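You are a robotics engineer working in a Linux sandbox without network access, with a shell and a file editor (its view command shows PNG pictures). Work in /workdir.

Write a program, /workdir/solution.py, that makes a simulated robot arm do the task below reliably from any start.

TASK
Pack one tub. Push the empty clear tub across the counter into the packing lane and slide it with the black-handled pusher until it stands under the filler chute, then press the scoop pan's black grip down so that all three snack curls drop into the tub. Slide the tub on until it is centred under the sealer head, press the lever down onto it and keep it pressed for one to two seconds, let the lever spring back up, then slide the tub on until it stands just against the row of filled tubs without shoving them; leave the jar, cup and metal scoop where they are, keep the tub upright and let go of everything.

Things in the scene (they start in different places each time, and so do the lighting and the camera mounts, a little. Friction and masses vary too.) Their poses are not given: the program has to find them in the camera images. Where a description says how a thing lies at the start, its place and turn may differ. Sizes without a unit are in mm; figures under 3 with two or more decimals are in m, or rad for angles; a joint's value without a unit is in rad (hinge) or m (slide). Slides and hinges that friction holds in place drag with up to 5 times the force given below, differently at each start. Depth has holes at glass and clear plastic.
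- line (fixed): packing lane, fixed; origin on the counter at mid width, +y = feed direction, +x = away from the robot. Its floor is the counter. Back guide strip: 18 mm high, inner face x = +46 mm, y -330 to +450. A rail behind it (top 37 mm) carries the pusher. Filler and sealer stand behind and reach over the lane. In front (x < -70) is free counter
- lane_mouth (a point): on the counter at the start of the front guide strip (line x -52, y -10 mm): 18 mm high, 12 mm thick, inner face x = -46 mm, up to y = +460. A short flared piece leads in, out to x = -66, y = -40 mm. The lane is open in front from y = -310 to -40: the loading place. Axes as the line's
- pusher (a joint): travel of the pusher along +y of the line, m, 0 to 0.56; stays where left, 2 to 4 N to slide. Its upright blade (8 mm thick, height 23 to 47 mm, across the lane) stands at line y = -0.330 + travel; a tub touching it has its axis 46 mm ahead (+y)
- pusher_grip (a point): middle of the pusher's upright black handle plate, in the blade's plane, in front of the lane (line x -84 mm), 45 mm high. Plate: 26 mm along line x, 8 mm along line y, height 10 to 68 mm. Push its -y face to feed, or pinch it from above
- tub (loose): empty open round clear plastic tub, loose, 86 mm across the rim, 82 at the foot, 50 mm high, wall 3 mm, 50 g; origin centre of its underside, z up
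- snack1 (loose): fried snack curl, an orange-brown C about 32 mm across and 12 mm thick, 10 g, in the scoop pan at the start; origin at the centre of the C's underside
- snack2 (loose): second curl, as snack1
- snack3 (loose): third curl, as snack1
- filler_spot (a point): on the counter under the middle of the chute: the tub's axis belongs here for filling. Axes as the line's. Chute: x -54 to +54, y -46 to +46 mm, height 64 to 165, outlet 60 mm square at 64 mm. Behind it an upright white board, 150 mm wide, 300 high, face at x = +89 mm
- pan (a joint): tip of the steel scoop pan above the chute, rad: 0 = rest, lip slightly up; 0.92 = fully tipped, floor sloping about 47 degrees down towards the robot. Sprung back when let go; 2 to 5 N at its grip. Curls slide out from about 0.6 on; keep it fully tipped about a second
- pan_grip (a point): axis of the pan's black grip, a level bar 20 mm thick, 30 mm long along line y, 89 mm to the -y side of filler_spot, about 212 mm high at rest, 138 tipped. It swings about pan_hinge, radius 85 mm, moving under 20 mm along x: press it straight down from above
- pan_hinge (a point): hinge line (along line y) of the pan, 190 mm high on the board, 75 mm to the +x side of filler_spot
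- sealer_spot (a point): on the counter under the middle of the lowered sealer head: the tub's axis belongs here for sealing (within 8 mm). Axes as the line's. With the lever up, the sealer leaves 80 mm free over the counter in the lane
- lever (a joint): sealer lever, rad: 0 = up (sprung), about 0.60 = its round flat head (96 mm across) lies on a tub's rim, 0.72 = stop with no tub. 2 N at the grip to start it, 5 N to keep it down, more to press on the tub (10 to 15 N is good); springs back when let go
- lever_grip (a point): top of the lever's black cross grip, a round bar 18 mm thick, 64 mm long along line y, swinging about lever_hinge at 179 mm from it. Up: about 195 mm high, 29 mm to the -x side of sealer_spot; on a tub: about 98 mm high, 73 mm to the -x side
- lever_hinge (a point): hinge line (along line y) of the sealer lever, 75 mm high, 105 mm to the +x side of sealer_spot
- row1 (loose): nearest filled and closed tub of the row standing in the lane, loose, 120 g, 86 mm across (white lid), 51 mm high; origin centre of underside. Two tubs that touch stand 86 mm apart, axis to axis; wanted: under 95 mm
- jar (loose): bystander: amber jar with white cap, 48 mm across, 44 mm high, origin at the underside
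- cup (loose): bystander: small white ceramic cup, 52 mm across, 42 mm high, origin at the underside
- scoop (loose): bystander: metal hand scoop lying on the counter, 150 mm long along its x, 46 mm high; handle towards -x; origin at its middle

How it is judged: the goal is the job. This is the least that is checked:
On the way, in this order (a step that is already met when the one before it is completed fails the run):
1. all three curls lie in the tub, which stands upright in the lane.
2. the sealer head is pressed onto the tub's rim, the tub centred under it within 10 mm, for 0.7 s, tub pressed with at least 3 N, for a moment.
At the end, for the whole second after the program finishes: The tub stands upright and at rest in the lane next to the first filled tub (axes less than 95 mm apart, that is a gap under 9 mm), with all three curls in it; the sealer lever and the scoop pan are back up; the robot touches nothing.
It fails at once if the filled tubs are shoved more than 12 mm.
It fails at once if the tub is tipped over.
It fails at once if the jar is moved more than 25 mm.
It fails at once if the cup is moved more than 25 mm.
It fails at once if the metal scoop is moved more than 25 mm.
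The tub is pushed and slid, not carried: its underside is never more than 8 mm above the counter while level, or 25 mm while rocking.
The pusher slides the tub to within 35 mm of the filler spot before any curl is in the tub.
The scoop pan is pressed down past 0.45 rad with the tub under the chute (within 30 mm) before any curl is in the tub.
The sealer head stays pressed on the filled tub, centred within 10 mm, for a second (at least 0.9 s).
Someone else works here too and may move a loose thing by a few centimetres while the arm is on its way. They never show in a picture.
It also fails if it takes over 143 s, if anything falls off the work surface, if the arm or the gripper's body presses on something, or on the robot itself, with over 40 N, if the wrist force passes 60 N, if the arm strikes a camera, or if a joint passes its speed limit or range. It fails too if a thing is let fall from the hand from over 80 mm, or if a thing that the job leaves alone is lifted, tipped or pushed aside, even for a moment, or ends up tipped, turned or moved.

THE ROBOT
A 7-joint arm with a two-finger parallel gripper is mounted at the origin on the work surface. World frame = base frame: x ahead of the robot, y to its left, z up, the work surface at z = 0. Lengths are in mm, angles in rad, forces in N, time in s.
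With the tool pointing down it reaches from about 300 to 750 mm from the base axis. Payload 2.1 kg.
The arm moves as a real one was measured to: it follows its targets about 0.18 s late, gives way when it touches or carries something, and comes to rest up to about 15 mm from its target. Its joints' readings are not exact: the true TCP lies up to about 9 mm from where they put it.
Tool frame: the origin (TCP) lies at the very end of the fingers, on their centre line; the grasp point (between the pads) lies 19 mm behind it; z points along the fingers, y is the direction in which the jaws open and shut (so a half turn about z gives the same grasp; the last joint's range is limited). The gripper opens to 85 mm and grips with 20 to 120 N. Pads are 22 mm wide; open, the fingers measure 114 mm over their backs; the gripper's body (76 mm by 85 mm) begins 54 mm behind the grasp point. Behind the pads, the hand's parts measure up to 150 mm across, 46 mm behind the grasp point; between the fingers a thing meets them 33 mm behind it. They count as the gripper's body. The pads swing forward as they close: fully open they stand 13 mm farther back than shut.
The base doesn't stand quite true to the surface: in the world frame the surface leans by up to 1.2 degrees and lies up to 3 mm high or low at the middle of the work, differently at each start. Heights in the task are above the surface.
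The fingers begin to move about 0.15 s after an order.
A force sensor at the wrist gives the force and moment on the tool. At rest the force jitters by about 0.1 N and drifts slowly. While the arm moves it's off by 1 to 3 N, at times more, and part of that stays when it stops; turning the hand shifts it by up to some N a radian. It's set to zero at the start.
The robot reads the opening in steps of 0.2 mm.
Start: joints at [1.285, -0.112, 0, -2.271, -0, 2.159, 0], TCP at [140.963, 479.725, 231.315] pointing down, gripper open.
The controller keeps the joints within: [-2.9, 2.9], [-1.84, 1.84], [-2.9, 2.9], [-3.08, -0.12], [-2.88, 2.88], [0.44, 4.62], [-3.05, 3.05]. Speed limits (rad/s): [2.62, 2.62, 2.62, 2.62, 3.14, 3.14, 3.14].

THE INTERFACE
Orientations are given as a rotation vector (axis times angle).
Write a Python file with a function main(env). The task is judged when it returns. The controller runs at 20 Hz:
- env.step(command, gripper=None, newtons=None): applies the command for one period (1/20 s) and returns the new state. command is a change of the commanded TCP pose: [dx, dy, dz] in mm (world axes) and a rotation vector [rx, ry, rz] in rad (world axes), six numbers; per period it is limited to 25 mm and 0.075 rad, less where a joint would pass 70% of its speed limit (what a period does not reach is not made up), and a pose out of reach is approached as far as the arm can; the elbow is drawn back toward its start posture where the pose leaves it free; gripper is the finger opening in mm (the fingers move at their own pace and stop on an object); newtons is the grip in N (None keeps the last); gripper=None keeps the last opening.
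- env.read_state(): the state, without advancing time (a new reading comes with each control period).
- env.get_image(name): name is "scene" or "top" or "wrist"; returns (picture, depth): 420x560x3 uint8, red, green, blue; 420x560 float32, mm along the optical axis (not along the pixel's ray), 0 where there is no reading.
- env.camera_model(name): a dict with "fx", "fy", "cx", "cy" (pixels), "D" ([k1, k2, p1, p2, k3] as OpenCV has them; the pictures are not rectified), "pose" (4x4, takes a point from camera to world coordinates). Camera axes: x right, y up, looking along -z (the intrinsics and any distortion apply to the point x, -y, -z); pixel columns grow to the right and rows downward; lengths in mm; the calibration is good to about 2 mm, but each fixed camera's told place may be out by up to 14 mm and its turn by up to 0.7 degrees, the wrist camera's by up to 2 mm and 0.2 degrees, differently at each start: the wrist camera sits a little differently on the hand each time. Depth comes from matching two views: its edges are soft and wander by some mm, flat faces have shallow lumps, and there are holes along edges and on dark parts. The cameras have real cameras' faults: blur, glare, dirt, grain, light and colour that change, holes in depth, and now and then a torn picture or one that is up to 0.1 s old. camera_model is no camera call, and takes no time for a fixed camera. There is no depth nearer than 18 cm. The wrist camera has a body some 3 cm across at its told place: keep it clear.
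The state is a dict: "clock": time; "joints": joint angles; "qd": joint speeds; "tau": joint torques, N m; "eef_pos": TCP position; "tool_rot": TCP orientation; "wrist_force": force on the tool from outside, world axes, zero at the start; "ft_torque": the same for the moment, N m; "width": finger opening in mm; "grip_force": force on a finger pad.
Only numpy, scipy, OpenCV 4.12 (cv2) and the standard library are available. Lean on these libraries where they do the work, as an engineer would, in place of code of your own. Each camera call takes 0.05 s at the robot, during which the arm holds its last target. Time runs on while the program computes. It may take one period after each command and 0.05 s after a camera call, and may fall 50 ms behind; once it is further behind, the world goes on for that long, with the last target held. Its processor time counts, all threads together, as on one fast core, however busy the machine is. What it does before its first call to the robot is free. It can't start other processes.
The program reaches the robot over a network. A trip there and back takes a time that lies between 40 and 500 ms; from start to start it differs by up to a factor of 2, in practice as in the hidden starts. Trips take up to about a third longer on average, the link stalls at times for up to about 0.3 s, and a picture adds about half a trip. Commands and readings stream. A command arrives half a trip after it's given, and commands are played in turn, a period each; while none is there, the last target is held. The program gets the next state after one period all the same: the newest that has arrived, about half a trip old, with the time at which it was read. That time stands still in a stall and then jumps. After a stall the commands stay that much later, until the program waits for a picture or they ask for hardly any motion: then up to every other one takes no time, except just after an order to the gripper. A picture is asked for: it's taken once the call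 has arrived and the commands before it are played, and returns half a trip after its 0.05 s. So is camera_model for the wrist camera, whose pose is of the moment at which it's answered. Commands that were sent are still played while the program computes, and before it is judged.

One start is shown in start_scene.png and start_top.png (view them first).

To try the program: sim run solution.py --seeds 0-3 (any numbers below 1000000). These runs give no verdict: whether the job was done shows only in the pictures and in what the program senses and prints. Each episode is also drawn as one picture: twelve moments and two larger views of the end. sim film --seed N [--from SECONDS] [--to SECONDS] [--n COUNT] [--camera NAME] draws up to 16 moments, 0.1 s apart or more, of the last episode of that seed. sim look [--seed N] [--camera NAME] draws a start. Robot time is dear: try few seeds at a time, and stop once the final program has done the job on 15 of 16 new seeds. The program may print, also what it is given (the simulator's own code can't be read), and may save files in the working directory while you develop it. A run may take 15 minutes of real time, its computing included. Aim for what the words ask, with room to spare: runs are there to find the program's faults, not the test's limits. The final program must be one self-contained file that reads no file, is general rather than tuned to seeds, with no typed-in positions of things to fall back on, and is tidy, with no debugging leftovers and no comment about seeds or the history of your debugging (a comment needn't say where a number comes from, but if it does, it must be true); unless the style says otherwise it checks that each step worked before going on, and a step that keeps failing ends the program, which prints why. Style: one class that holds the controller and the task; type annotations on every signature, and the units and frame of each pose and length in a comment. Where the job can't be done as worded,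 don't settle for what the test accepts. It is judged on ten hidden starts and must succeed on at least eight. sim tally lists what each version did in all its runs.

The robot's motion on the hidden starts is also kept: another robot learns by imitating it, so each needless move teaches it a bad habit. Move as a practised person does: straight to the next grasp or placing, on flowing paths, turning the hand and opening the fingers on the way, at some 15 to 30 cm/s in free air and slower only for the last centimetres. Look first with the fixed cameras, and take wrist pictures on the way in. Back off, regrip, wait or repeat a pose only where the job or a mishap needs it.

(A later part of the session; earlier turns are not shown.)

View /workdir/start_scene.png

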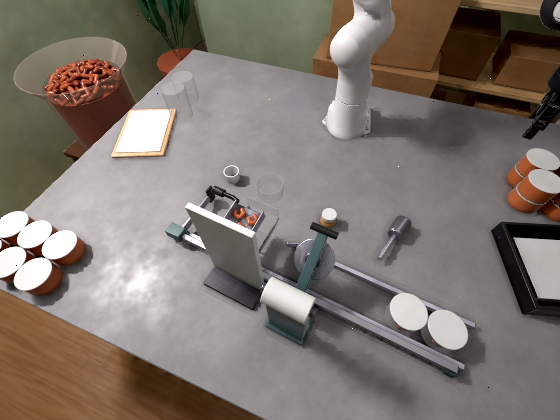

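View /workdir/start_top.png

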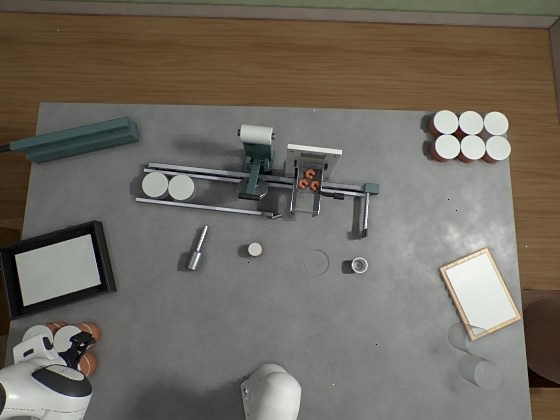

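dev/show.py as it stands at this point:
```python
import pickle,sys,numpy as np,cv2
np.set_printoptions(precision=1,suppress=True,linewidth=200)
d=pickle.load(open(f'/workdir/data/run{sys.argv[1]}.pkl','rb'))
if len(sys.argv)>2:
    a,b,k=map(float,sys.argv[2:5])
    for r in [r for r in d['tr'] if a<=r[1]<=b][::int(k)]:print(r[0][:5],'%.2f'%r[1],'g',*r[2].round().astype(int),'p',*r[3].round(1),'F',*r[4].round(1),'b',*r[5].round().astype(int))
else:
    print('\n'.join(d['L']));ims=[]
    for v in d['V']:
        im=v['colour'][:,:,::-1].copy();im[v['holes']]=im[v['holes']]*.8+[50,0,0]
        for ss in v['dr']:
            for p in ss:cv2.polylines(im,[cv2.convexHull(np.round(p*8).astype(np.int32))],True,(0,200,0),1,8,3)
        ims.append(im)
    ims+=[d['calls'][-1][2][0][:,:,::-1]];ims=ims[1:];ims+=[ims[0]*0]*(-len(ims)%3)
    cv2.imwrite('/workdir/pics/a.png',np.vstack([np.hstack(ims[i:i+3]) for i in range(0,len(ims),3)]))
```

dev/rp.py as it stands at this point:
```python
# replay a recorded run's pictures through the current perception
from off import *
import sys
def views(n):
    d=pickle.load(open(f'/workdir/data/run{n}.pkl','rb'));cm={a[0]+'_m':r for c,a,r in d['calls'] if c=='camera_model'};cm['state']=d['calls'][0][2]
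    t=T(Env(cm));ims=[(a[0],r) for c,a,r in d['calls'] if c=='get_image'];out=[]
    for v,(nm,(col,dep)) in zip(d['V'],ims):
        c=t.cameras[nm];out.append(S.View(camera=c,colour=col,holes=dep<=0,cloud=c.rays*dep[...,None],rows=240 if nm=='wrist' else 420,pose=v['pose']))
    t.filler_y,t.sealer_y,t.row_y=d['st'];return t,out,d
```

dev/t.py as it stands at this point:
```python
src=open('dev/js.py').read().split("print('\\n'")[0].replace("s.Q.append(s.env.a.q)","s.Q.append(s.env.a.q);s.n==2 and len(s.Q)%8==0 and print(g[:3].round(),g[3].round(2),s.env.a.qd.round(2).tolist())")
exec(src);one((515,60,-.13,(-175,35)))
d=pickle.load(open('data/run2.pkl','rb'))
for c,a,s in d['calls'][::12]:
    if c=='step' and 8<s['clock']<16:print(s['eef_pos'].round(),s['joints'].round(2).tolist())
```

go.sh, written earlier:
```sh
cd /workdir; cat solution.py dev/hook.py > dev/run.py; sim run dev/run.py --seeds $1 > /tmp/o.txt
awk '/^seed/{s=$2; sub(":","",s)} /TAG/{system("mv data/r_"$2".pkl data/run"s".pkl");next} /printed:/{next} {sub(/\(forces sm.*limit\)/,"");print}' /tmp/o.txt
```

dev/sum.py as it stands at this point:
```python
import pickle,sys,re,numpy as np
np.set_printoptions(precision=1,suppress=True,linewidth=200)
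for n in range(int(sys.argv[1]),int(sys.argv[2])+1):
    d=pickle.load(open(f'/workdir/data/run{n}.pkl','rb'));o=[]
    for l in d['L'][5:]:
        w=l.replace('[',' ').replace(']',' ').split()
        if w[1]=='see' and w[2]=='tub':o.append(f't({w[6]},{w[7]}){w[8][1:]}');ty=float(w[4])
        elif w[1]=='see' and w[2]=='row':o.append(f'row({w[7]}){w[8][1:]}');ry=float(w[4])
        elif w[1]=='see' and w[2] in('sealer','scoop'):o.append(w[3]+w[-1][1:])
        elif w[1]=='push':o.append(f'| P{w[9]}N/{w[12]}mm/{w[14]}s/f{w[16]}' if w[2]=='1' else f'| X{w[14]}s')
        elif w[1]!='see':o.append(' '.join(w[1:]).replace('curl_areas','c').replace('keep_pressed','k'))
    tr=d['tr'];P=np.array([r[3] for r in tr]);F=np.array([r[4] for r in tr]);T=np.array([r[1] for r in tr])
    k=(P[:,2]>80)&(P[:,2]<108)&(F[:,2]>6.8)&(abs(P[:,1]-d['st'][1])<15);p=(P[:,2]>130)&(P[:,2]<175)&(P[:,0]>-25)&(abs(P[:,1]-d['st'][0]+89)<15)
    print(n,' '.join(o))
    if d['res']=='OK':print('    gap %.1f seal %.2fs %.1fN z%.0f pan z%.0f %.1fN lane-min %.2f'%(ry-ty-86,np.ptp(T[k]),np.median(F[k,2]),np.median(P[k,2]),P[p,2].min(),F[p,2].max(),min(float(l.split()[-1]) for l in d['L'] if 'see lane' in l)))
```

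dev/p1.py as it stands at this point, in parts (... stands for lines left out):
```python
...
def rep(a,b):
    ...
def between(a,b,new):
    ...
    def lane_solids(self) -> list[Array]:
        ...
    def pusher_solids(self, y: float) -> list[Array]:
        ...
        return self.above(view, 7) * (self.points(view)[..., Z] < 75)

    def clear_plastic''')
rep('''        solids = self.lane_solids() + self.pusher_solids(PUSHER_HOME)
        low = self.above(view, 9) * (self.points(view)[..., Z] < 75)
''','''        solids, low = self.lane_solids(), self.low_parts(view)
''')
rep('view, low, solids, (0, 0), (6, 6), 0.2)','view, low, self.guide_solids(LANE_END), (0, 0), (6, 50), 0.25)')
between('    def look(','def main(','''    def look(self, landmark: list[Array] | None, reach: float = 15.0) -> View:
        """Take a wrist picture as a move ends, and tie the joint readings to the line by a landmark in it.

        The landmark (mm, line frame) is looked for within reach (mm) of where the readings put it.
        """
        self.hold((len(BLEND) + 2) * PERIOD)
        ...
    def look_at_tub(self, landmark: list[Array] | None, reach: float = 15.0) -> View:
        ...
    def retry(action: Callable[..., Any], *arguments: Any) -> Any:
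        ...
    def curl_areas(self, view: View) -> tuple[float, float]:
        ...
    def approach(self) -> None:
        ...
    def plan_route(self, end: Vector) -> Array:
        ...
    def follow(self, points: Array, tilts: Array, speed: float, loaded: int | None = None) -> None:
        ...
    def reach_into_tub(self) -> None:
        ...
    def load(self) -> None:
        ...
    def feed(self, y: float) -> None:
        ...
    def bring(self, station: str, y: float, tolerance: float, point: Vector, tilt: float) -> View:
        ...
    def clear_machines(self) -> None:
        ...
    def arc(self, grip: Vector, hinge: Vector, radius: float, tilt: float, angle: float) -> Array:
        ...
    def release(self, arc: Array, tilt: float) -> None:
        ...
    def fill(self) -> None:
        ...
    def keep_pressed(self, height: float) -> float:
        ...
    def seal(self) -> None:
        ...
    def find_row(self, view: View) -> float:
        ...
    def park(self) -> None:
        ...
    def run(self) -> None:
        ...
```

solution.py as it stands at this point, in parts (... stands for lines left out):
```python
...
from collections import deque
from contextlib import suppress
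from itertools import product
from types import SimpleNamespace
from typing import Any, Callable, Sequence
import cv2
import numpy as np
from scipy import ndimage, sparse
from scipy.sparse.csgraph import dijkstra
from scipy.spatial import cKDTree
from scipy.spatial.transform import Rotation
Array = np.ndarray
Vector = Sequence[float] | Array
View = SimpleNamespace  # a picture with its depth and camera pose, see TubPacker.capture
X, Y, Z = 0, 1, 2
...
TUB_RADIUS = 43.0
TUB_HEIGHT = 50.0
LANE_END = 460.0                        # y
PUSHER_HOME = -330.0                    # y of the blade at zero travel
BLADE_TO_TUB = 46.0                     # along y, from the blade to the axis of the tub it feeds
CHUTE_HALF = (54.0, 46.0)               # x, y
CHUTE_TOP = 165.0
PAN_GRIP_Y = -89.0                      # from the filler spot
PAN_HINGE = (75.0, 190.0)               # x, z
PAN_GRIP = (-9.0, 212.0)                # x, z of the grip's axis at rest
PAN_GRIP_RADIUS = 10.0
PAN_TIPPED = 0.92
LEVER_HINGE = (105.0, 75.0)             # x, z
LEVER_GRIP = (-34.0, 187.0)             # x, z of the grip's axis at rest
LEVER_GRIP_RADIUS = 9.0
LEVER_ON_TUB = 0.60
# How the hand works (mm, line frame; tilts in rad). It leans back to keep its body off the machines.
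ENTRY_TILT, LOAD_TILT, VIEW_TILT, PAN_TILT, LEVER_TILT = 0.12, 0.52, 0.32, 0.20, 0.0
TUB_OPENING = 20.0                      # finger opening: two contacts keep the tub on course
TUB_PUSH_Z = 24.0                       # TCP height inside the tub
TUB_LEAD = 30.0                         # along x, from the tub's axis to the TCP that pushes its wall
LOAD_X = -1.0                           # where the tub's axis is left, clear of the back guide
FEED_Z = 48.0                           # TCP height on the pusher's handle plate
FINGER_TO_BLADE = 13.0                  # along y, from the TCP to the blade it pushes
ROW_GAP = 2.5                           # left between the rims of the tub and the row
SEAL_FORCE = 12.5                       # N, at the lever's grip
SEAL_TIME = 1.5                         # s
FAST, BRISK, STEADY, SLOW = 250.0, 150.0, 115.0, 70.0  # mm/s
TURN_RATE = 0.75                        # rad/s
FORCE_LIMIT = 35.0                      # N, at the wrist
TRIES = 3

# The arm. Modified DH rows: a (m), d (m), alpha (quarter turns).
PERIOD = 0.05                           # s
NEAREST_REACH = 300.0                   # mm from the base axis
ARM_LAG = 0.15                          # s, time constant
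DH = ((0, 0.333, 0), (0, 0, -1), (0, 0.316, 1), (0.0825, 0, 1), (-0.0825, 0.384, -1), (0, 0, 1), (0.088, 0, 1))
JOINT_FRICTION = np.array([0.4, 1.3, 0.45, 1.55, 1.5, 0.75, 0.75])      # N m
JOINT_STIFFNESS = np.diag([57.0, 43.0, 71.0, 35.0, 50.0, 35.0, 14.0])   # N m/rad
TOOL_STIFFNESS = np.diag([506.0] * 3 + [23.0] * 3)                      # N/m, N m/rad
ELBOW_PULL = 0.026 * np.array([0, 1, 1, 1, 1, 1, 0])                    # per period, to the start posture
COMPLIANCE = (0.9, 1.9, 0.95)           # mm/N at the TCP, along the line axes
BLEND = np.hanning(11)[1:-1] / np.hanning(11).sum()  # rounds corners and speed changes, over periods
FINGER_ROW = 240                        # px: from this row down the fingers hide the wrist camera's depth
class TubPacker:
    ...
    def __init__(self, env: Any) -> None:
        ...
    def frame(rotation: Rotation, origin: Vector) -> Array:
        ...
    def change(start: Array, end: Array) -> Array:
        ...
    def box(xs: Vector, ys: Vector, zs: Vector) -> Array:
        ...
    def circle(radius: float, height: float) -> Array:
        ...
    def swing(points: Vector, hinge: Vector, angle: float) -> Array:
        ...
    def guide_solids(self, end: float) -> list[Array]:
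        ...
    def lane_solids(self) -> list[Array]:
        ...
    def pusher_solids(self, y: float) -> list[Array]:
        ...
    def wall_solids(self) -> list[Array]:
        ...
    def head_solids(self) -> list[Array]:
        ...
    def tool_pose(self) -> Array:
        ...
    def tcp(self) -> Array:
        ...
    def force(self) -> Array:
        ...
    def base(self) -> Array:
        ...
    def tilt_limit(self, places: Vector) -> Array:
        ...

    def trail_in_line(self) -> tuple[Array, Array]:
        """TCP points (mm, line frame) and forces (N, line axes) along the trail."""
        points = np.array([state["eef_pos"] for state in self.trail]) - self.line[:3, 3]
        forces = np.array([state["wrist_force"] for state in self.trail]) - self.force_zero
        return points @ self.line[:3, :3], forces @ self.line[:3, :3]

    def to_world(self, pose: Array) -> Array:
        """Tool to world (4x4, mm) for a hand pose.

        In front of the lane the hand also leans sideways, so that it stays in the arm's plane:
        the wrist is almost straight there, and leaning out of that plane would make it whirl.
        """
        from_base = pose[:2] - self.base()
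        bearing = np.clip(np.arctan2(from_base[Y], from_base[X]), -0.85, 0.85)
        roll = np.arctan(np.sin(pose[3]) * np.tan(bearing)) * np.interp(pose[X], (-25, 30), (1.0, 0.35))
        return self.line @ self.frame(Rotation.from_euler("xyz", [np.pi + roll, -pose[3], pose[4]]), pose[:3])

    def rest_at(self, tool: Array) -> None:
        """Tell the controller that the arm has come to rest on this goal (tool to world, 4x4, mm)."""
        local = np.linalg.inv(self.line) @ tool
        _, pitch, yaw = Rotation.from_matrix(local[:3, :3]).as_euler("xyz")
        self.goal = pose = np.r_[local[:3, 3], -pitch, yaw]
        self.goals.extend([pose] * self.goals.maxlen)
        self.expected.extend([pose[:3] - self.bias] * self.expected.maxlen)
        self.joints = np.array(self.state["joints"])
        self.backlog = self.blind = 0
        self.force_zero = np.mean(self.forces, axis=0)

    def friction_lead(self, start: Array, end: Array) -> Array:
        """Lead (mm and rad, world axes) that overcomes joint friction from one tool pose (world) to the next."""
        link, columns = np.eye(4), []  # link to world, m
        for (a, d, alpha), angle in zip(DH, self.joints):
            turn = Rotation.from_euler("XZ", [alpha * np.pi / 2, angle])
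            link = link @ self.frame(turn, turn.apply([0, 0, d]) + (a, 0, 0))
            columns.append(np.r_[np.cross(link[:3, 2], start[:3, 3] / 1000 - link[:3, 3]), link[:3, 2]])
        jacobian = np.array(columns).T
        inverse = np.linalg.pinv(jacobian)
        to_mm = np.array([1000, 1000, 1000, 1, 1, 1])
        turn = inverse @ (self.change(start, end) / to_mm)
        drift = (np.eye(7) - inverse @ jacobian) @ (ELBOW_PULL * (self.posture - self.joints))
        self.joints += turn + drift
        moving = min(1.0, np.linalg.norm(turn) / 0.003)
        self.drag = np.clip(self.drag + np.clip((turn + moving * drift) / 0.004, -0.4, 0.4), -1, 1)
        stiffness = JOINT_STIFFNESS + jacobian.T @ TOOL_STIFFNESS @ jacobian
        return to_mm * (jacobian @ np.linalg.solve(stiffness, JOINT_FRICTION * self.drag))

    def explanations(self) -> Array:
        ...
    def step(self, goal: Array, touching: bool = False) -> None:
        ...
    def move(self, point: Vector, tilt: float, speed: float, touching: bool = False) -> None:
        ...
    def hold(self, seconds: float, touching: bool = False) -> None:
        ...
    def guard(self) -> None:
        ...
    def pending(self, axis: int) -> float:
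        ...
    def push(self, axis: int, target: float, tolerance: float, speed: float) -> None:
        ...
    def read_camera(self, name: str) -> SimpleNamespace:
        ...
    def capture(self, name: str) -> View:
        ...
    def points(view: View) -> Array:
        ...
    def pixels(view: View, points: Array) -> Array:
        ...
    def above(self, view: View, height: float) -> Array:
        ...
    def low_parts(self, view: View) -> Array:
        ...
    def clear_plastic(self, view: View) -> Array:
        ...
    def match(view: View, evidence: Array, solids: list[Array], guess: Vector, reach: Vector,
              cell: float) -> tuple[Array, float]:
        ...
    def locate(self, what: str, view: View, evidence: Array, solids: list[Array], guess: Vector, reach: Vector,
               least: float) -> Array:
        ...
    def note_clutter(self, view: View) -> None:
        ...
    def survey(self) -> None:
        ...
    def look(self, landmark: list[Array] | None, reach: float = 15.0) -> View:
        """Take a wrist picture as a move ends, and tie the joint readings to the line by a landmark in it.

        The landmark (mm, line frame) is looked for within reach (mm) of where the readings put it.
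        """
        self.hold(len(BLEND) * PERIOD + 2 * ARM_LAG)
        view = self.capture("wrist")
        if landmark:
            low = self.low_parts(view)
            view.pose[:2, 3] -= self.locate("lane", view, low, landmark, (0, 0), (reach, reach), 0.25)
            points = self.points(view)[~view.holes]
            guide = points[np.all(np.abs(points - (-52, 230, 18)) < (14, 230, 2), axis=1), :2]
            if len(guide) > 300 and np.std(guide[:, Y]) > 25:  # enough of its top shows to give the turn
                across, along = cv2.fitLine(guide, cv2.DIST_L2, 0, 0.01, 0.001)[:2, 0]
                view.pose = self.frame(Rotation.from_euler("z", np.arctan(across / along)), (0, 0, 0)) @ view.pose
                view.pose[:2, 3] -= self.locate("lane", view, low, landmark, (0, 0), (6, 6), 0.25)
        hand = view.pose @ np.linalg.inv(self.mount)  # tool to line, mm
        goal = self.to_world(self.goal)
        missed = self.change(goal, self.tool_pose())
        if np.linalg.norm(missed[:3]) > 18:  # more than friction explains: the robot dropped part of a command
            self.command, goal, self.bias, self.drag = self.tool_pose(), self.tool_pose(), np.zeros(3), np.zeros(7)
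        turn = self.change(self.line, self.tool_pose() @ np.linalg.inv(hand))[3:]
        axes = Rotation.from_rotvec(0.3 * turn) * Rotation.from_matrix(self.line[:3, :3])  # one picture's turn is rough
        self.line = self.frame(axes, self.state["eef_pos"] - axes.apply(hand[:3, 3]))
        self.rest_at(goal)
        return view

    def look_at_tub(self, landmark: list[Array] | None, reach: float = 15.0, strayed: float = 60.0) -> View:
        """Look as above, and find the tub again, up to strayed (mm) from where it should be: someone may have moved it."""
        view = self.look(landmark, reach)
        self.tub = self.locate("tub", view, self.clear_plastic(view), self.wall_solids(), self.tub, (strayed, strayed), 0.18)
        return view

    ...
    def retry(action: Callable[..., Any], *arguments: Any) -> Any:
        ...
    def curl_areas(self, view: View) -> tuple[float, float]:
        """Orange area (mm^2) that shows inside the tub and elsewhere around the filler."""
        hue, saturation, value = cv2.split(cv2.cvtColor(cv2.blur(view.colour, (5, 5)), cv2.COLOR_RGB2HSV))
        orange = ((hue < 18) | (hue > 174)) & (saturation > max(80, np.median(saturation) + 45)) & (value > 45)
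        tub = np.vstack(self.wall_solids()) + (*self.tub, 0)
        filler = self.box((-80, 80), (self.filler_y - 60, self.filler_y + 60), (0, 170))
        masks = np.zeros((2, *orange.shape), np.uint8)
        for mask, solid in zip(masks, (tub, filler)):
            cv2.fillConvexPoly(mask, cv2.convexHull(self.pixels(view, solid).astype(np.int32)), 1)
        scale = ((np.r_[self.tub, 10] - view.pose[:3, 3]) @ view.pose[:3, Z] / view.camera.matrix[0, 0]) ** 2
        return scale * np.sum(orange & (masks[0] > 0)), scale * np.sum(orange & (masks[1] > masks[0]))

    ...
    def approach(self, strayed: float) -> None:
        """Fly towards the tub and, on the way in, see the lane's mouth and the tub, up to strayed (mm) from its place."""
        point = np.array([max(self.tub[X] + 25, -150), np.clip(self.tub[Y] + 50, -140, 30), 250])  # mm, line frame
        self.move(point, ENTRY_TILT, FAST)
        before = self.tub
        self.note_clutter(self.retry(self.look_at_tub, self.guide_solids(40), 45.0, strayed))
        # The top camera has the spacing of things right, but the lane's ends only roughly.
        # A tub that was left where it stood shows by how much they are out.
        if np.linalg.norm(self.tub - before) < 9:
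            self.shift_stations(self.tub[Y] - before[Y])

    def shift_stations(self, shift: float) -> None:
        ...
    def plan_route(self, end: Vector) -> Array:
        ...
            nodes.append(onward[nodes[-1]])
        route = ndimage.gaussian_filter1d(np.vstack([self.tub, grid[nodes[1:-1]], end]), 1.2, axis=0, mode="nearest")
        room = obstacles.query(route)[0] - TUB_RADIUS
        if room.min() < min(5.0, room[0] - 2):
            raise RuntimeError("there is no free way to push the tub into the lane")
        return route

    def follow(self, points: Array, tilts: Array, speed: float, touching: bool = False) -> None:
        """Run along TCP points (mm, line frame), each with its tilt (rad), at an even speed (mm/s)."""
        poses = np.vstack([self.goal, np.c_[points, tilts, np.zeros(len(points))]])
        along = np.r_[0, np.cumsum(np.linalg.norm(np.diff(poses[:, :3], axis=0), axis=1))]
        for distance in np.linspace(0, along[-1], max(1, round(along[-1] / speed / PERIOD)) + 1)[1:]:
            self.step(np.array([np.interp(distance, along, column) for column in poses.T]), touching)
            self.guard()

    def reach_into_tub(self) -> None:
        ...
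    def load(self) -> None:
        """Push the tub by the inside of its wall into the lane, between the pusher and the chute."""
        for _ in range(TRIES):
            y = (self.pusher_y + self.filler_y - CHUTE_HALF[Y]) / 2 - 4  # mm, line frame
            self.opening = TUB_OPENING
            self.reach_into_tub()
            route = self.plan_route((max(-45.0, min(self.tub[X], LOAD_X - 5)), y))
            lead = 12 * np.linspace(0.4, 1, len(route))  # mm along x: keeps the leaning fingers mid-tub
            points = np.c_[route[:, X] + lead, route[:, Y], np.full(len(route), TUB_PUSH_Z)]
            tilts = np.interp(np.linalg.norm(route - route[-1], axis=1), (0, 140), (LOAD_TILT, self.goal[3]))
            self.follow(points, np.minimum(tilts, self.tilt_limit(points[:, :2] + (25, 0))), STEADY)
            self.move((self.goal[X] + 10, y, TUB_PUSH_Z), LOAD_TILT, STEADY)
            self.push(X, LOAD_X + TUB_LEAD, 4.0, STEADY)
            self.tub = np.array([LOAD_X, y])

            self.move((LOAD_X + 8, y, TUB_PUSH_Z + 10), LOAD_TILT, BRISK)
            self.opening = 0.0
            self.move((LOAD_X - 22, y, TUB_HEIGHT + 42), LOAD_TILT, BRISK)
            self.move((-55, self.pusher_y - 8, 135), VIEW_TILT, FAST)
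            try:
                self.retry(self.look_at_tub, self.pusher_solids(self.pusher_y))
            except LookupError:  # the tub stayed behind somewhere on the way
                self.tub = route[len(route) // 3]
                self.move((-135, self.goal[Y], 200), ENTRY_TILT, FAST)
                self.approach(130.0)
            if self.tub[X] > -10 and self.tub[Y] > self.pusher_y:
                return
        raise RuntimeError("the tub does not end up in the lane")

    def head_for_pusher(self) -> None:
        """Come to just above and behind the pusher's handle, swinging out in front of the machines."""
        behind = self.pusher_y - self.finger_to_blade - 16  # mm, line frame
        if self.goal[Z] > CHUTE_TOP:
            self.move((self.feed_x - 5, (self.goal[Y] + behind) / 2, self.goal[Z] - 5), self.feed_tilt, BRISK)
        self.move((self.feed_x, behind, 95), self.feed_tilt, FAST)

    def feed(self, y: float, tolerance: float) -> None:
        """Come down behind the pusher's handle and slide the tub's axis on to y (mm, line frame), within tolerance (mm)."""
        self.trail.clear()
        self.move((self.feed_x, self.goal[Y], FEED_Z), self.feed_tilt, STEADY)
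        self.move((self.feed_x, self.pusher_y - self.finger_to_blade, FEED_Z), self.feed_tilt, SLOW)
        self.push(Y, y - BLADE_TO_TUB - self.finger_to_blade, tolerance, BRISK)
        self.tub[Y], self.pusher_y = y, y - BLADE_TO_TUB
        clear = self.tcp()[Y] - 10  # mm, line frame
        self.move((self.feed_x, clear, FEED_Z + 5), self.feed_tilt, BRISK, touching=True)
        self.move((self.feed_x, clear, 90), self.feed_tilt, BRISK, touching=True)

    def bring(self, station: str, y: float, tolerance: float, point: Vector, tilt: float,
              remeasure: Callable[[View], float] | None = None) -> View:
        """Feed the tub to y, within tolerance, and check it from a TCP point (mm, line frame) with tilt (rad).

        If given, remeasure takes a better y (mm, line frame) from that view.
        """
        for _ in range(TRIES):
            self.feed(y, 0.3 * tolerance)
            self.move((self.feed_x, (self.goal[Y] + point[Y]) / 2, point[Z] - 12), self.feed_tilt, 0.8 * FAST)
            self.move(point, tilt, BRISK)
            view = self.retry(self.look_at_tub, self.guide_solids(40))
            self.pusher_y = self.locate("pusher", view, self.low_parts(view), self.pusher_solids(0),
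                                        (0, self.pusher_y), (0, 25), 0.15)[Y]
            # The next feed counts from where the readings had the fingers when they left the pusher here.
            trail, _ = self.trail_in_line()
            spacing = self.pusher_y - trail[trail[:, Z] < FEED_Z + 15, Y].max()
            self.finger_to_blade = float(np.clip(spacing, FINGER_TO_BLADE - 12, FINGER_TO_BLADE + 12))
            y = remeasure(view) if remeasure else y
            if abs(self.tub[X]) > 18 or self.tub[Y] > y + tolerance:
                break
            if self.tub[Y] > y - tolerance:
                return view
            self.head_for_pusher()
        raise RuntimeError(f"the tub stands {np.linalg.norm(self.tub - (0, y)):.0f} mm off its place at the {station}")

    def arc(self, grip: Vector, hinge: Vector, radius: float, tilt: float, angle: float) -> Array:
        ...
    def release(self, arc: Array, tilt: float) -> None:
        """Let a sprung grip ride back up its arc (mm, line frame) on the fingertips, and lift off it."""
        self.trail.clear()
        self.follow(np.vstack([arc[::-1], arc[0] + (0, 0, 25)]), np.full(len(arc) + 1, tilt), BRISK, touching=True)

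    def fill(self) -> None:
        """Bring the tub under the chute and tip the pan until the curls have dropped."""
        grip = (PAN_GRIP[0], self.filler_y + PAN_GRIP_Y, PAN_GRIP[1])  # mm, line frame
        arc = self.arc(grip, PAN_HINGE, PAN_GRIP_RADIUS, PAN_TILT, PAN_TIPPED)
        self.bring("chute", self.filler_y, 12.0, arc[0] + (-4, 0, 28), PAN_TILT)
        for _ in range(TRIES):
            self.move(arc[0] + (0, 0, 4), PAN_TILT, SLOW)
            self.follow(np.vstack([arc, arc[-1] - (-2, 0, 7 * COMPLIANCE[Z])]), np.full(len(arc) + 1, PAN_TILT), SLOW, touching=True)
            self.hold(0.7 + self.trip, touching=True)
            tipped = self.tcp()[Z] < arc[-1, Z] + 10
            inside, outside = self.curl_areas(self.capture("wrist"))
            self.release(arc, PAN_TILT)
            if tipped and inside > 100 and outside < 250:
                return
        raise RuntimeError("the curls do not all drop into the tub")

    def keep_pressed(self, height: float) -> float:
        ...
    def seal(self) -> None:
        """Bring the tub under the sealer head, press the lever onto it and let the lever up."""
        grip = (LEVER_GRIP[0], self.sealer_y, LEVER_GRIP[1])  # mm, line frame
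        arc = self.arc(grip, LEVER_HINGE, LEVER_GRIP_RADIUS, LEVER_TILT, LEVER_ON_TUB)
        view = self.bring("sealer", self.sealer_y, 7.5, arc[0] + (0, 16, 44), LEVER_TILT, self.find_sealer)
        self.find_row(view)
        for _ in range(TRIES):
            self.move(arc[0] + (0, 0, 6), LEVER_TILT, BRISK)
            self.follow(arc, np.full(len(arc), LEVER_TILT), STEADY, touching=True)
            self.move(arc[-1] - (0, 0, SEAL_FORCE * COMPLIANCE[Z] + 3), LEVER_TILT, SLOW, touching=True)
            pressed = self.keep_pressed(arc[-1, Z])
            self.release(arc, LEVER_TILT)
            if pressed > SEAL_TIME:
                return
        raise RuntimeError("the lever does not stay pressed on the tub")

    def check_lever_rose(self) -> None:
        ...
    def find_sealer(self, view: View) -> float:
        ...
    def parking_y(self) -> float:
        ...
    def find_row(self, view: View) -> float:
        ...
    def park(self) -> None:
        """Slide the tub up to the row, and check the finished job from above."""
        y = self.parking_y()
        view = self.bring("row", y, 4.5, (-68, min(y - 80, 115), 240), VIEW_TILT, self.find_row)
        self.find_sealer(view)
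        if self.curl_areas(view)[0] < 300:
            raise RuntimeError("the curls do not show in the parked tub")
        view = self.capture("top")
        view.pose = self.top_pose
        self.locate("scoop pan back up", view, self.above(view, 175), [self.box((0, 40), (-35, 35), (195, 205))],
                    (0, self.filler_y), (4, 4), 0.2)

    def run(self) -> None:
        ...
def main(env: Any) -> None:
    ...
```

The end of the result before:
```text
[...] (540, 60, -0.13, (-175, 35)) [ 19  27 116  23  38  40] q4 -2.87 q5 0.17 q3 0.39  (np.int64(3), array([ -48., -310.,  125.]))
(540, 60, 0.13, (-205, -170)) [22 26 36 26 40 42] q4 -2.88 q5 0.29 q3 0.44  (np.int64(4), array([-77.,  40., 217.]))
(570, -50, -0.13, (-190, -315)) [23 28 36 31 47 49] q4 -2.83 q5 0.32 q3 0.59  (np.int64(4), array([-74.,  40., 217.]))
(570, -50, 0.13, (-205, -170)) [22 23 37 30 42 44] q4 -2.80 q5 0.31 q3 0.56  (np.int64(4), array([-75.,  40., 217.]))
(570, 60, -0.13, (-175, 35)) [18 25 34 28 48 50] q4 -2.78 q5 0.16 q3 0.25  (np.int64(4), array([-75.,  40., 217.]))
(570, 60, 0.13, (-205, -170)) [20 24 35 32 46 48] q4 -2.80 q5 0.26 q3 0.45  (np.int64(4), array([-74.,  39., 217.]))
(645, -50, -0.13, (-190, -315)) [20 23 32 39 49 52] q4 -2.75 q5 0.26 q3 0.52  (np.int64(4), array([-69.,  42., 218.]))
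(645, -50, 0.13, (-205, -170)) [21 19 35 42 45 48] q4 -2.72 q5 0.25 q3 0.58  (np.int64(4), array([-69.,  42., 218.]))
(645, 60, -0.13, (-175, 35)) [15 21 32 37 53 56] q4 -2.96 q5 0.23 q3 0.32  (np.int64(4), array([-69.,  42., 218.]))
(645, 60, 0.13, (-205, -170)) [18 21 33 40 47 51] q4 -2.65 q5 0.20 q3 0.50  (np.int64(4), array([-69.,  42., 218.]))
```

```bash
cd /workdir; (cat dev/ed.py; cat <<'E'
rep("inverse = np.linalg.pinv(jacobian)","inverse = jacobian.T @ np.linalg.inv(jacobian @ jacobian.T + 1e-5 * np.eye(6))")
rep("135), VIEW_TILT, FAST","135), VIEW_TILT, BRISK")
open('solution.py','w').write(s)
E
) | python3 -; sed -i "s/o.append(w\[3\]+w\[-1\]\[1:\])/o.append(w[3]+'('+w[-2]+')'+w[-1][1:])/" dev/sum.py; bash dev/go.sh 0 | grep -v drawn;  bash dev/go.sh 7-13| grep -v drawn; python3 dev/sum.py 0 0; python3 dev/sum.py 7 13
```

```text
seed 0: ran (47.72 s, 0.33 s of it while the program computed)
  peaks : {'wrist_N': 26.39, 'joint_speed': 0.35}
    OK T 45.8 trip 0.29
1 run
seed 7: ran (47.58 s, 0.19 s of it while the program computed)
  peaks : {'wrist_N': 23.03, 'joint_speed': 0.41}
    OK T 45.6 trip 0.26
seed 8: ran (53.33 s, 0.25 s of it while the program computed)
  peaks : {'wrist_N': 23.74, 'joint_speed': 0.35}
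    OK T 51.0 trip 0.52
seed 9: ran (49.55 s, 0.22 s of it while the program computed)
  peaks : {'wrist_N': 18.35, 'joint_speed': 0.41}
    OK T 47.6 trip 0.28
seed 10: ran (55.53 s, 0.23 s of it while the program computed)
  peaks : {'wrist_N': 21.08, 'joint_speed': 0.43}
    OK T 53.2 trip 0.57
seed 11: ran (50.06 s, 0.08 s of it while the program computed)
  peaks : {'wrist_N': 23.37, 'joint_speed': 0.45}
    OK T 47.9 trip 0.38
seed 12: ran (53.93 s, 0.28 s of it while the program computed)
  peaks : {'wrist_N': 20.68, 'joint_speed': 0.42}
    OK T 51.6 trip 0.41
seed 13: ran (49.98 s, 0.23 s of it while the program computed)
  peaks : {'wrist_N': 20.5, 'joint_speed': 0.42}
    OK T 48.0 trip 0.28
7 run
0 t(-0.1,0.5).67 t(3.,0.2).64 | X1.9s t(-2.9,-4.8).51 | P-3.4N/13.9mm/3.45s/f13.0 t(3.4,6.8).24 c 318.2 0. | P-4.2N/9.9mm/2.8s/f14.7 t(0.7,-3.2).28 head(-0.8).43 row(-1.).53 k 1.5 | P-3.5N/11.4mm/3.55s/f12.2 t(-0.1,-1.1).50 row(0.5).63 head(-0.8).44 c 1155. 0. pan(-1.7).46
    gap 4.0 seal 1.38s 13.9N z96 pan z146 9.4N lane-min 0.58
7 t(0.7,0.3).78 t(-0.8,1.8).65 | X2.1s t(2.2,-0.5).53 | P-2.7N/12.0mm/3.25s/f13.0 t(-6.5,5.2).29 c 449.9 0. | P-3.1N/8.9mm/3.05s/f14.5 t(9.8,-4.).29 head(0.5).42 row(1.2).57 k 1.52 | P-3.4N/10.0mm/3.5s/f9.8 t(1.4,-2.2).53 row(0.2).89 head(-0.8).44 c 323.3 0. pan(-0.7).45
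    gap 5.0 seal 1.51s 12.4N z96 pan z146 9.8N lane-min 0.55
8 t(3.5,2.8).84 t(1.7,0.4).66 | X2.3s t(-4.3,-5.2).52 | P-7.3N/19.9mm/3.45s/f13.0 t(-1.7,7.2).32 c 782. 0. | P-6.9N/16.9mm/3.75s/f14.0 t(3.5,-4.2).26 head(-1.2).43 row(-3.5).67 k 1.53 | P-6.3N/16.9mm/4.2s/f11.8 t(0.3,-1.9).49 row(0.).89 head(-1.).50 c 1259.8 0. pan(-2.1).49
    gap 4.4 seal 1.41s 13.2N z94 pan z144 7.6N lane-min 0.57
9 t(-0.2,0.2).64 t(1.8,0.8).66 | X1.95s t(-1.5,-3.5).51 | P-10.N/28.0mm/3.6s/f13.0 t(8.5,4.).22 c 828.9 0. | P-9.6N/27.8mm/3.75s/f14.9 t(-1.,-4.5).28 head(1.8).44 row(1.8).57 k 1.55 | P-9.9N/26.3mm/3.75s/f10.4 t(0.4,-2.5).52 row(0.2).88 head(2.).46 c 1130. 0. pan(0.4).47
    gap 5.3 seal 1.51s 11.6N z96 pan z146 10.3N lane-min 0.57
10 t(0.8,-1.2).78 t(2.2,0.8).64 | X2.25s t(-3.7,-1.5).54 | P-9.1N/26.8mm/4.15s/f13.0 t(10.6,3.9).23 c 1040.8 0. | P-10.1N/27.4mm/4.55s/f13.3 t(-0.8,-7.).28 head(-0.8).43 row(-2.2).75 k 1.52 | P-9.6N/27.5mm/4.5s/f8.0 t(0.2,-0.4).52 row(0.).89 head(0.2).44 c 1462.9 0. pan(4.2).43
    gap 2.9 seal 1.32s 11.6N z96 pan z146 9.1N lane-min 0.55
11 t(2.,-3.5).81 t(1.5,4.8).62 | X2.05s t(-2.8,-4.2).52 | P-3.7N/9.2mm/2.65s/f13.0 t(-5.5,8.7).34 c 810.6 0. | P-3.5N/10.8mm/3.55s/f13.8 t(10.5,-3.5).28 head(2.).44 row(4.).50 k 1.5 | P-4.5N/11.7mm/3.75s/f10.6 t(0.9,-2.8).51 row(0.2).89 head(1.2).44 c 1367.4 0. pan(-1.).48
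    gap 5.6 seal 1.40s 12.3N z96 pan z146 10.3N lane-min 0.29
12 t(0.3,-0.7).76 t(0.7,0.4).65 | X2.0s t(-0.9,-2.3).54 | P-8.4N/27.9mm/3.7s/f13.0 t(6.8,8.6).21 c 1032. 0. | P-9.1N/26.3mm/4.4s/f15.0 t(0.2,-4.2).27 head(0.2).44 row(-0.2).63 k 1.51 | P-9.8N/24.7mm/4.25s/f9.8 t(0.7,-2.4).51 row(0.).89 head(0.).47 c 1621.1 0. pan(-2.).49
    gap 4.9 seal 1.59s 11.3N z95 pan z145 9.0N lane-min 0.61
13 t(-1.4,2.).62 t(-0.2,-0.2).68 | X2.0s t(-0.1,-2.2).55 | P-6.2N/17.9mm/3.5s/f13.0 t(2.,2.5).24 c 819.8 0. | P-5.8N/18.0mm/3.75s/f14.3 t(2.7,-4.2).28 head(0.).42 row(-3.5).59 k 1.51 | P-6.3N/17.7mm/3.8s/f10.6 t(1.1,-1.3).51 row(0.5).89 head(0.).47 c 1686.9 0. pan(-2.7).46
    gap 4.3 seal 1.56s 11.1N z94 pan z144 9.2N lane-min 0.56
```

```bash
cd /workdir; cat > dev/pk.py <<'E'
import pickle,sys,numpy as np
np.set_printoptions(precision=0,suppress=True,linewidth=200)
for n in map(int,sys.argv[1:]):
    d=pickle.load(open(f'data/run{n}.pkl','rb'));tr=d['tr'];S=[r for c,a,r in d['calls'] if c=='step'];P=np.array([r[3] for r in tr]);F=np.array([r[4] for r in tr]);f=np.array([np.linalg.norm(s['wrist_force']) for s in S]);i=f.argmax()
    first=next(k for k,r in enumerate(tr) if r[0]=='feed');lo=(P[:first,2]<36);fd=(P[first:,2]<58)
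    print(n,'peak %.0f'%f[i],P[i],'load F %.1f z %.0f..%.0f xmax %.0f'%(np.linalg.norm(F[:first][lo],axis=1).max(),P[:first,2].min(),np.percentile(P[:first][lo,2],85),P[:first,0].max()),'feed x',np.percentile(P[first:][fd,0],[0,100]),'zmin %.0f'%P[first:,2].min())
E
python3 dev/pk.py 0 7 8 9 10 11 12 13; python3 dev/show.py 11 | grep lane
cat > dev/t.py <<'E'
from rp import *
rows=[]
for n in (0,1,7,8,11):
    t,V,d=views(n);r=[]
    for i in (5,7):
        c=V[i].colour;lab=cv2.cvtColor(cv2.blur(c,(5,5)),cv2.COLOR_RGB2LAB).astype(int);m=(lab[...,1]-np.median(lab[...,1])>9)
        r+=[c[30:290,290:560,::-1],np.dstack([m*255]*3).astype(np.uint8)[30:290,290:560]]
    rows.append(np.hstack(r))
cv2.imwrite('pics/b.png',np.vstack(rows))
E
python3 dev/t.py
```

View /workdir/pics/a.png

View /workdir/pics/b.png

```text
0 peak 49 [-77.  62.  95.] load F 3.2 z 22..26 xmax 26 feed x [-92. -84.] zmin 44
7 peak 36 [-76.  62.  96.] load F 3.0 z 22..27 xmax 28 feed x [-85. -77.] zmin 43
8 peak 16 [-78.  63.  94.] load F 1.6 z 22..26 xmax 26 feed x [-92. -85.] zmin 44
9 peak 23 [-76.  78.  96.] load F 1.5 z 22..25 xmax 27 feed x [-86. -78.] zmin 43
10 peak 15 [-77.  84.  96.] load F 1.8 z 22..26 xmax 26 feed x [-87. -78.] zmin 43
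11 peak 17 [-77.  61.  96.] load F 1.8 z 22..25 xmax 26 feed x [-87. -80.] zmin 43
12 peak 13 [-77.  84.  95.] load F 1.8 z 22..27 xmax 27 feed x [-86. -79.] zmin 43
13 peak 33 [-77.  82.  94.] load F 1.8 z 22..25 xmax 27 feed x [-87. -78.] zmin 44
  0.8   see lane [ 0. -2.] d [ 0. -2.] 0.51
  4.7   see lane [23.2 -5.1] d [23.2 -5.1] 0.29
  4.7   see lane [ 0.  -0.7] d [ 0.  -0.7] 0.29
 15.9   see lane [4.5 4. ] d [4.5 4. ] 0.65
 22.6   see lane [ 0.5 -9. ] d [ 0.5 -9. ] 0.79
 35.2   see lane [ 2.8 -0.5] d [ 2.8 -0.5] 0.64
 35.2   see lane [ 0.  -0.2] d [ 0.  -0.2] 0.64
 47.3   see lane [-0.6  3.7] d [-0.6  3.7] 0.81
 47.3   see lane [-0.1  0.1] d [-0.1  0.1] 0.81
```

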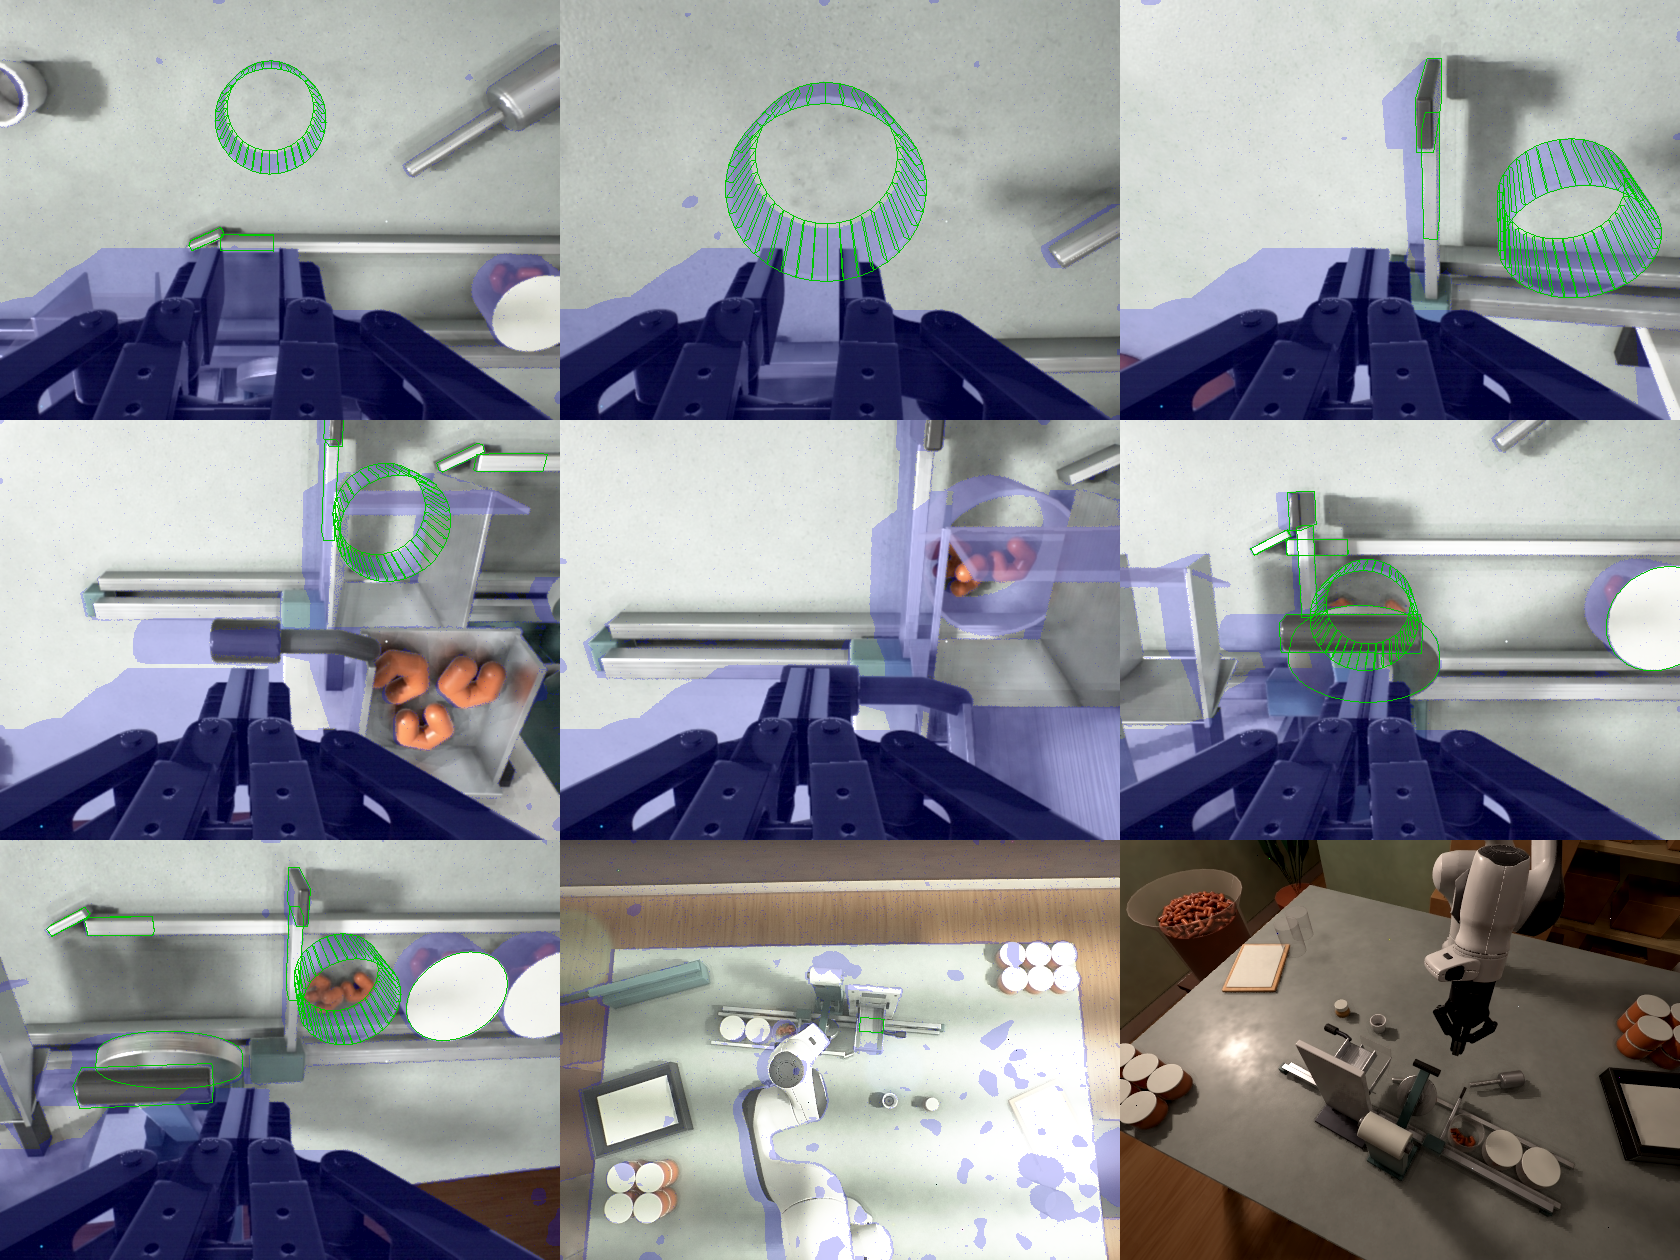

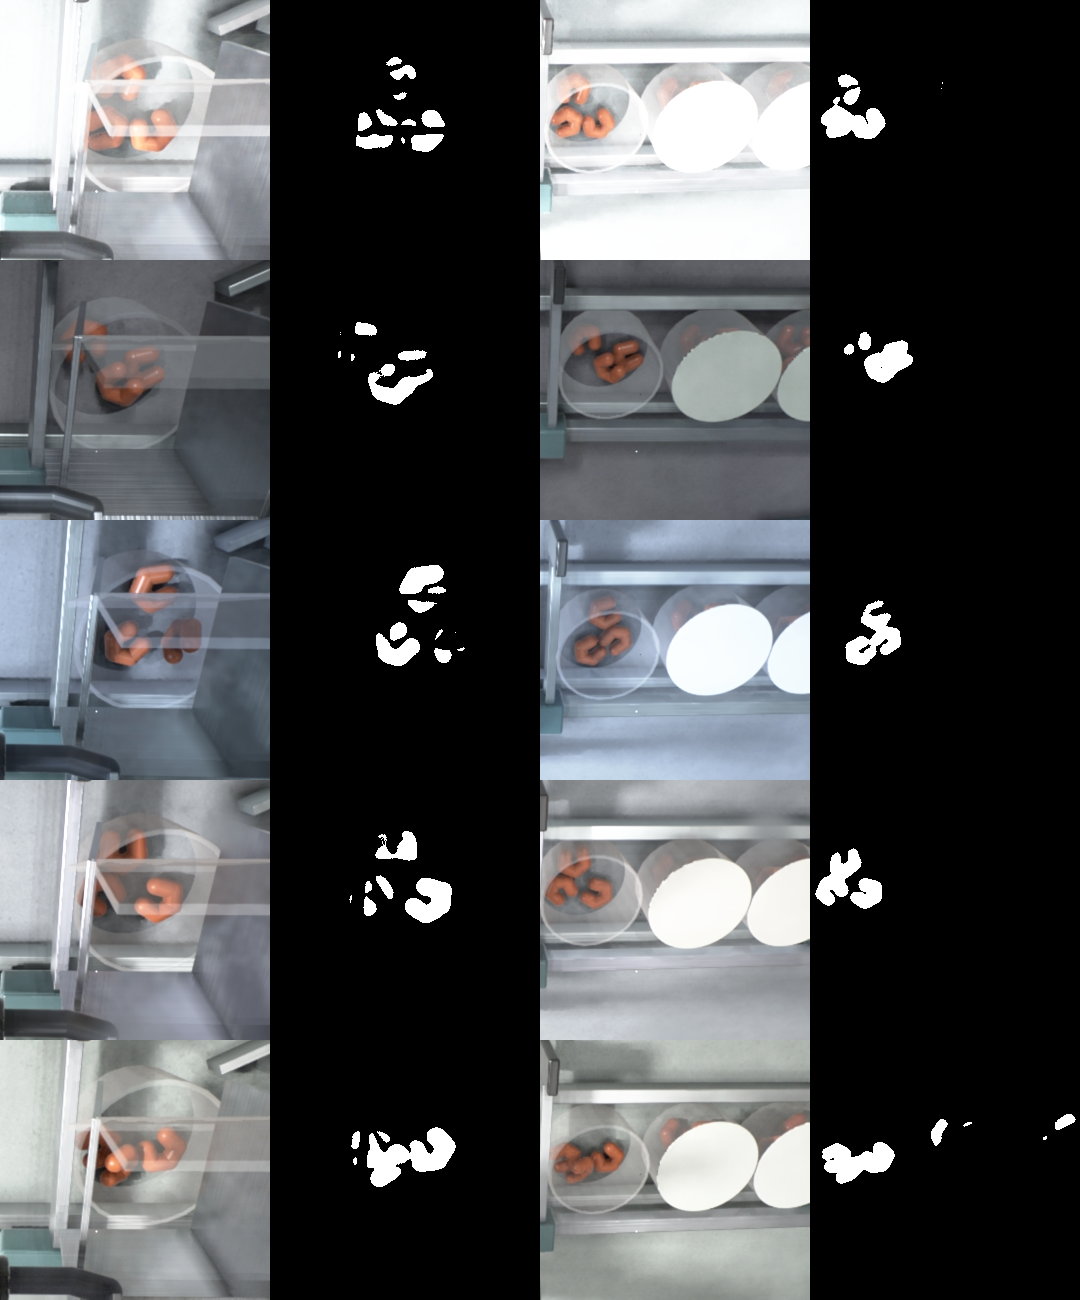

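```bash
cd /workdir; (cat dev/ed.py; cat <<'E'
between("        hue, saturation","        tub = np.vstack",'''        redness = cv2.cvtColor(cv2.blur(view.colour, (5, 5)), cv2.COLOR_RGB2LAB)[..., 1]
        orange = redness > np.median(redness[:view.rows]) + 8
''')
rep("max(self.tub[X] + 25, -150), np.clip(self.tub[Y] + 50, -140, 30), 250]","-158, np.clip(self.tub[Y] + 50, -140, 30), 295]")
rep('''            self.follow(arc, np.full(len(arc), LEVER_TILT), STEADY, touching=True)
            self.move(arc[-1] - (0, 0, SEAL_FORCE * COMPLIANCE[Z] + 3), LEVER_TILT, SLOW, touching=True)
''','''            self.follow(arc[:-1], LEVER_TILT, STEADY, touching=True)
            self.move(arc[-1] - (0, 0, SEAL_FORCE * COMPLIANCE[Z] + 3), LEVER_TILT, GENTLE, touching=True)
''')
rep("FAST, BRISK, STEADY, SLOW = 250.0, 150.0, 115.0, 70.0","FAST, BRISK, STEADY, SLOW, GENTLE = 250.0, 150.0, 115.0, 70.0, 36.0")
s=s.replace("np.full(len(arc) + 1, tilt)","tilt").replace("np.full(len(arc) + 1, PAN_TILT)","PAN_TILT")
rep("tilts: Array, speed","tilts: Array | float, speed");rep("np.c_[points, tilts, np.zeros","np.c_[points, np.broadcast_to(tilts, len(points)), np.zeros")
rep("each with its tilt (rad)","with one tilt or one each (rad)")
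between('    def to_world(','    def rest_at','''    def side_lean(self, pose: Vector) -> float:
        """Lean of the fingers towards line +y (rad) that keeps a tilted hand pose in the arm's plane.

        The wrist is almost straight in front of the lane; leaning out of that plane would make it whirl.
        """
        from_base = pose[:2] - self.base()  # mm, line axes
        bearing = np.clip(np.arctan2(from_base[Y], from_base[X]), -0.85, 0.85)
        return np.arctan(np.sin(pose[3]) * np.tan(bearing)) * np.interp(pose[X], (-25, 30), (1.0, 0.35))

    def to_world(self, pose: Array) -> Array:
        """Tool to world (4x4, mm) for a hand pose."""
        turn = Rotation.from_euler("xyz", [np.pi + self.side_lean(pose), -pose[3], pose[4]])
        return self.line @ self.frame(turn, pose[:3])

''')
rep('''    def head_for_pusher(''','''    def contact_y(self, blade_y: float) -> float:
        """The TCP's y when the fingers touch the pusher's handle with the blade at blade_y (mm, line frame)."""
        lean = self.side_lean((self.feed_x, blade_y, FEED_Z, self.feed_tilt))
        return blade_y - self.finger_to_blade + CONTACT_HEIGHT * lean

    def head_for_pusher(''')
rep("behind = self.pusher_y - self.finger_to_blade - 16","behind = self.contact_y(self.pusher_y) - 16")
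rep("(self.feed_x, self.pusher_y - self.finger_to_blade,","(self.feed_x, self.contact_y(self.pusher_y),")
rep("y - BLADE_TO_TUB - self.finger_to_blade","self.contact_y(y - BLADE_TO_TUB)")
between("            spacing = self.pusher_y","            y = remeasure",'''            error = self.contact_y(self.pusher_y) - trail[trail[:, Z] < FEED_Z + 15, Y].max()  # mm
            self.finger_to_blade += float(np.clip(error, -10, 10))
''')
rep("FINGER_TO_BLADE = 13.0                  # along y, from the TCP to the blade it pushes","FINGER_TO_BLADE = 14.0                  # along y, from the TCP to the blade it pushes\nCONTACT_HEIGHT = 26.0                   # of the fingers' contact with the handle, over the TCP")
rep("ROW_GAP = 2.5 ","ROW_GAP = 3.2 ")
rep("view = self.retry(self.look_at_tub, self.guide_solids(40))","view = self.retry(self.look_at_tub, self.guide_solids(40), 20.0, 30.0)")
rep("(strayed, strayed), 0.18)","(strayed, strayed), 0.13)")
rep("self.curl_areas(view)[0] < 300","self.curl_areas(view)[0] < 200")
rep("(reach, reach), 0.25)","(reach, reach), 0.2)");rep("(0, 0), (6, 6), 0.25)","(0, 0), (6, 6), 0.2)")
open('solution.py','w').write(s)
E
) | python3 -
cat > dev/by.py <<'E'
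from rp import *
from scipy import ndimage as N
for n in map(int,sys.argv[1:]):
    t,V,d=views(n);o=[]
    if V[-1].rows<400:continue
    for v in (V[0],V[-1]):
        P=t.points(v);m=(~v.holes)&(P[...,2]>14)&(P[...,2]<70)&(P[...,0]<-110)&(P[...,0]>-300)&(abs(P[...,1]+30)<350);l,k=N.label(N.binary_closing(m,iterations=2))
        o.append([P[(l==i)&m][:,:2].mean(0) for i in range(1,k+1) if ((l==i)&m).sum()>70])
    print(n,[(b.round().tolist(),round(float(min(np.linalg.norm(b-a) for a in o[0])),1)) for b in o[1]],end=' ')
    t.tub=np.array([0,t.filler_y+4]);print(np.round(t.curl_areas(V[-4])))
E
python3 dev/by.py 0 1 2 4 5 6 7 8 9 10 11 12 13
```

```text
0 [([-178.0, 30.0], 3.9), ([-203.0, -165.0], 3.7)] [948.   0.]
1 [([-183.0, -309.0], 2.2), ([-174.0, 35.0], 1.3)] [0. 0.]
2 [([-197.0, -174.0], 0.8), ([-183.0, -308.0], 0.9)] [0. 0.]
4 [([-168.0, 31.0], 1.8), ([-198.0, -171.0], 0.4)] [1566.    0.]
5 [([-177.0, 26.0], 0.9), ([-189.0, -309.0], 1.2)] [0. 0.]
6 [([-176.0, 37.0], 0.5), ([-193.0, -303.0], 1.3)] [1392.    0.]
7 [([-179.0, 22.0], 1.4), ([-194.0, -302.0], 0.8)] [1152.    0.]
8 [([-183.0, 26.0], 1.5), ([-202.0, -166.0], 0.7)] [1150.    0.]
9 [([-173.0, 37.0], 0.5), ([-204.0, -162.0], 2.3)] [1165.    0.]
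10 [([-165.0, 32.0], 6.4), ([-185.0, -302.0], 1.4)] [1201.    0.]
11 [([-195.0, -175.0], 2.0), ([-194.0, -313.0], 2.4)] [1267.    0.]
12 [([-165.0, 16.0], 8.1), ([-199.0, -309.0], 7.6)] [1312.    0.]
13 [([-171.0, 30.0], 1.6), ([-196.0, -176.0], 0.5)] [1553.    0.]
```

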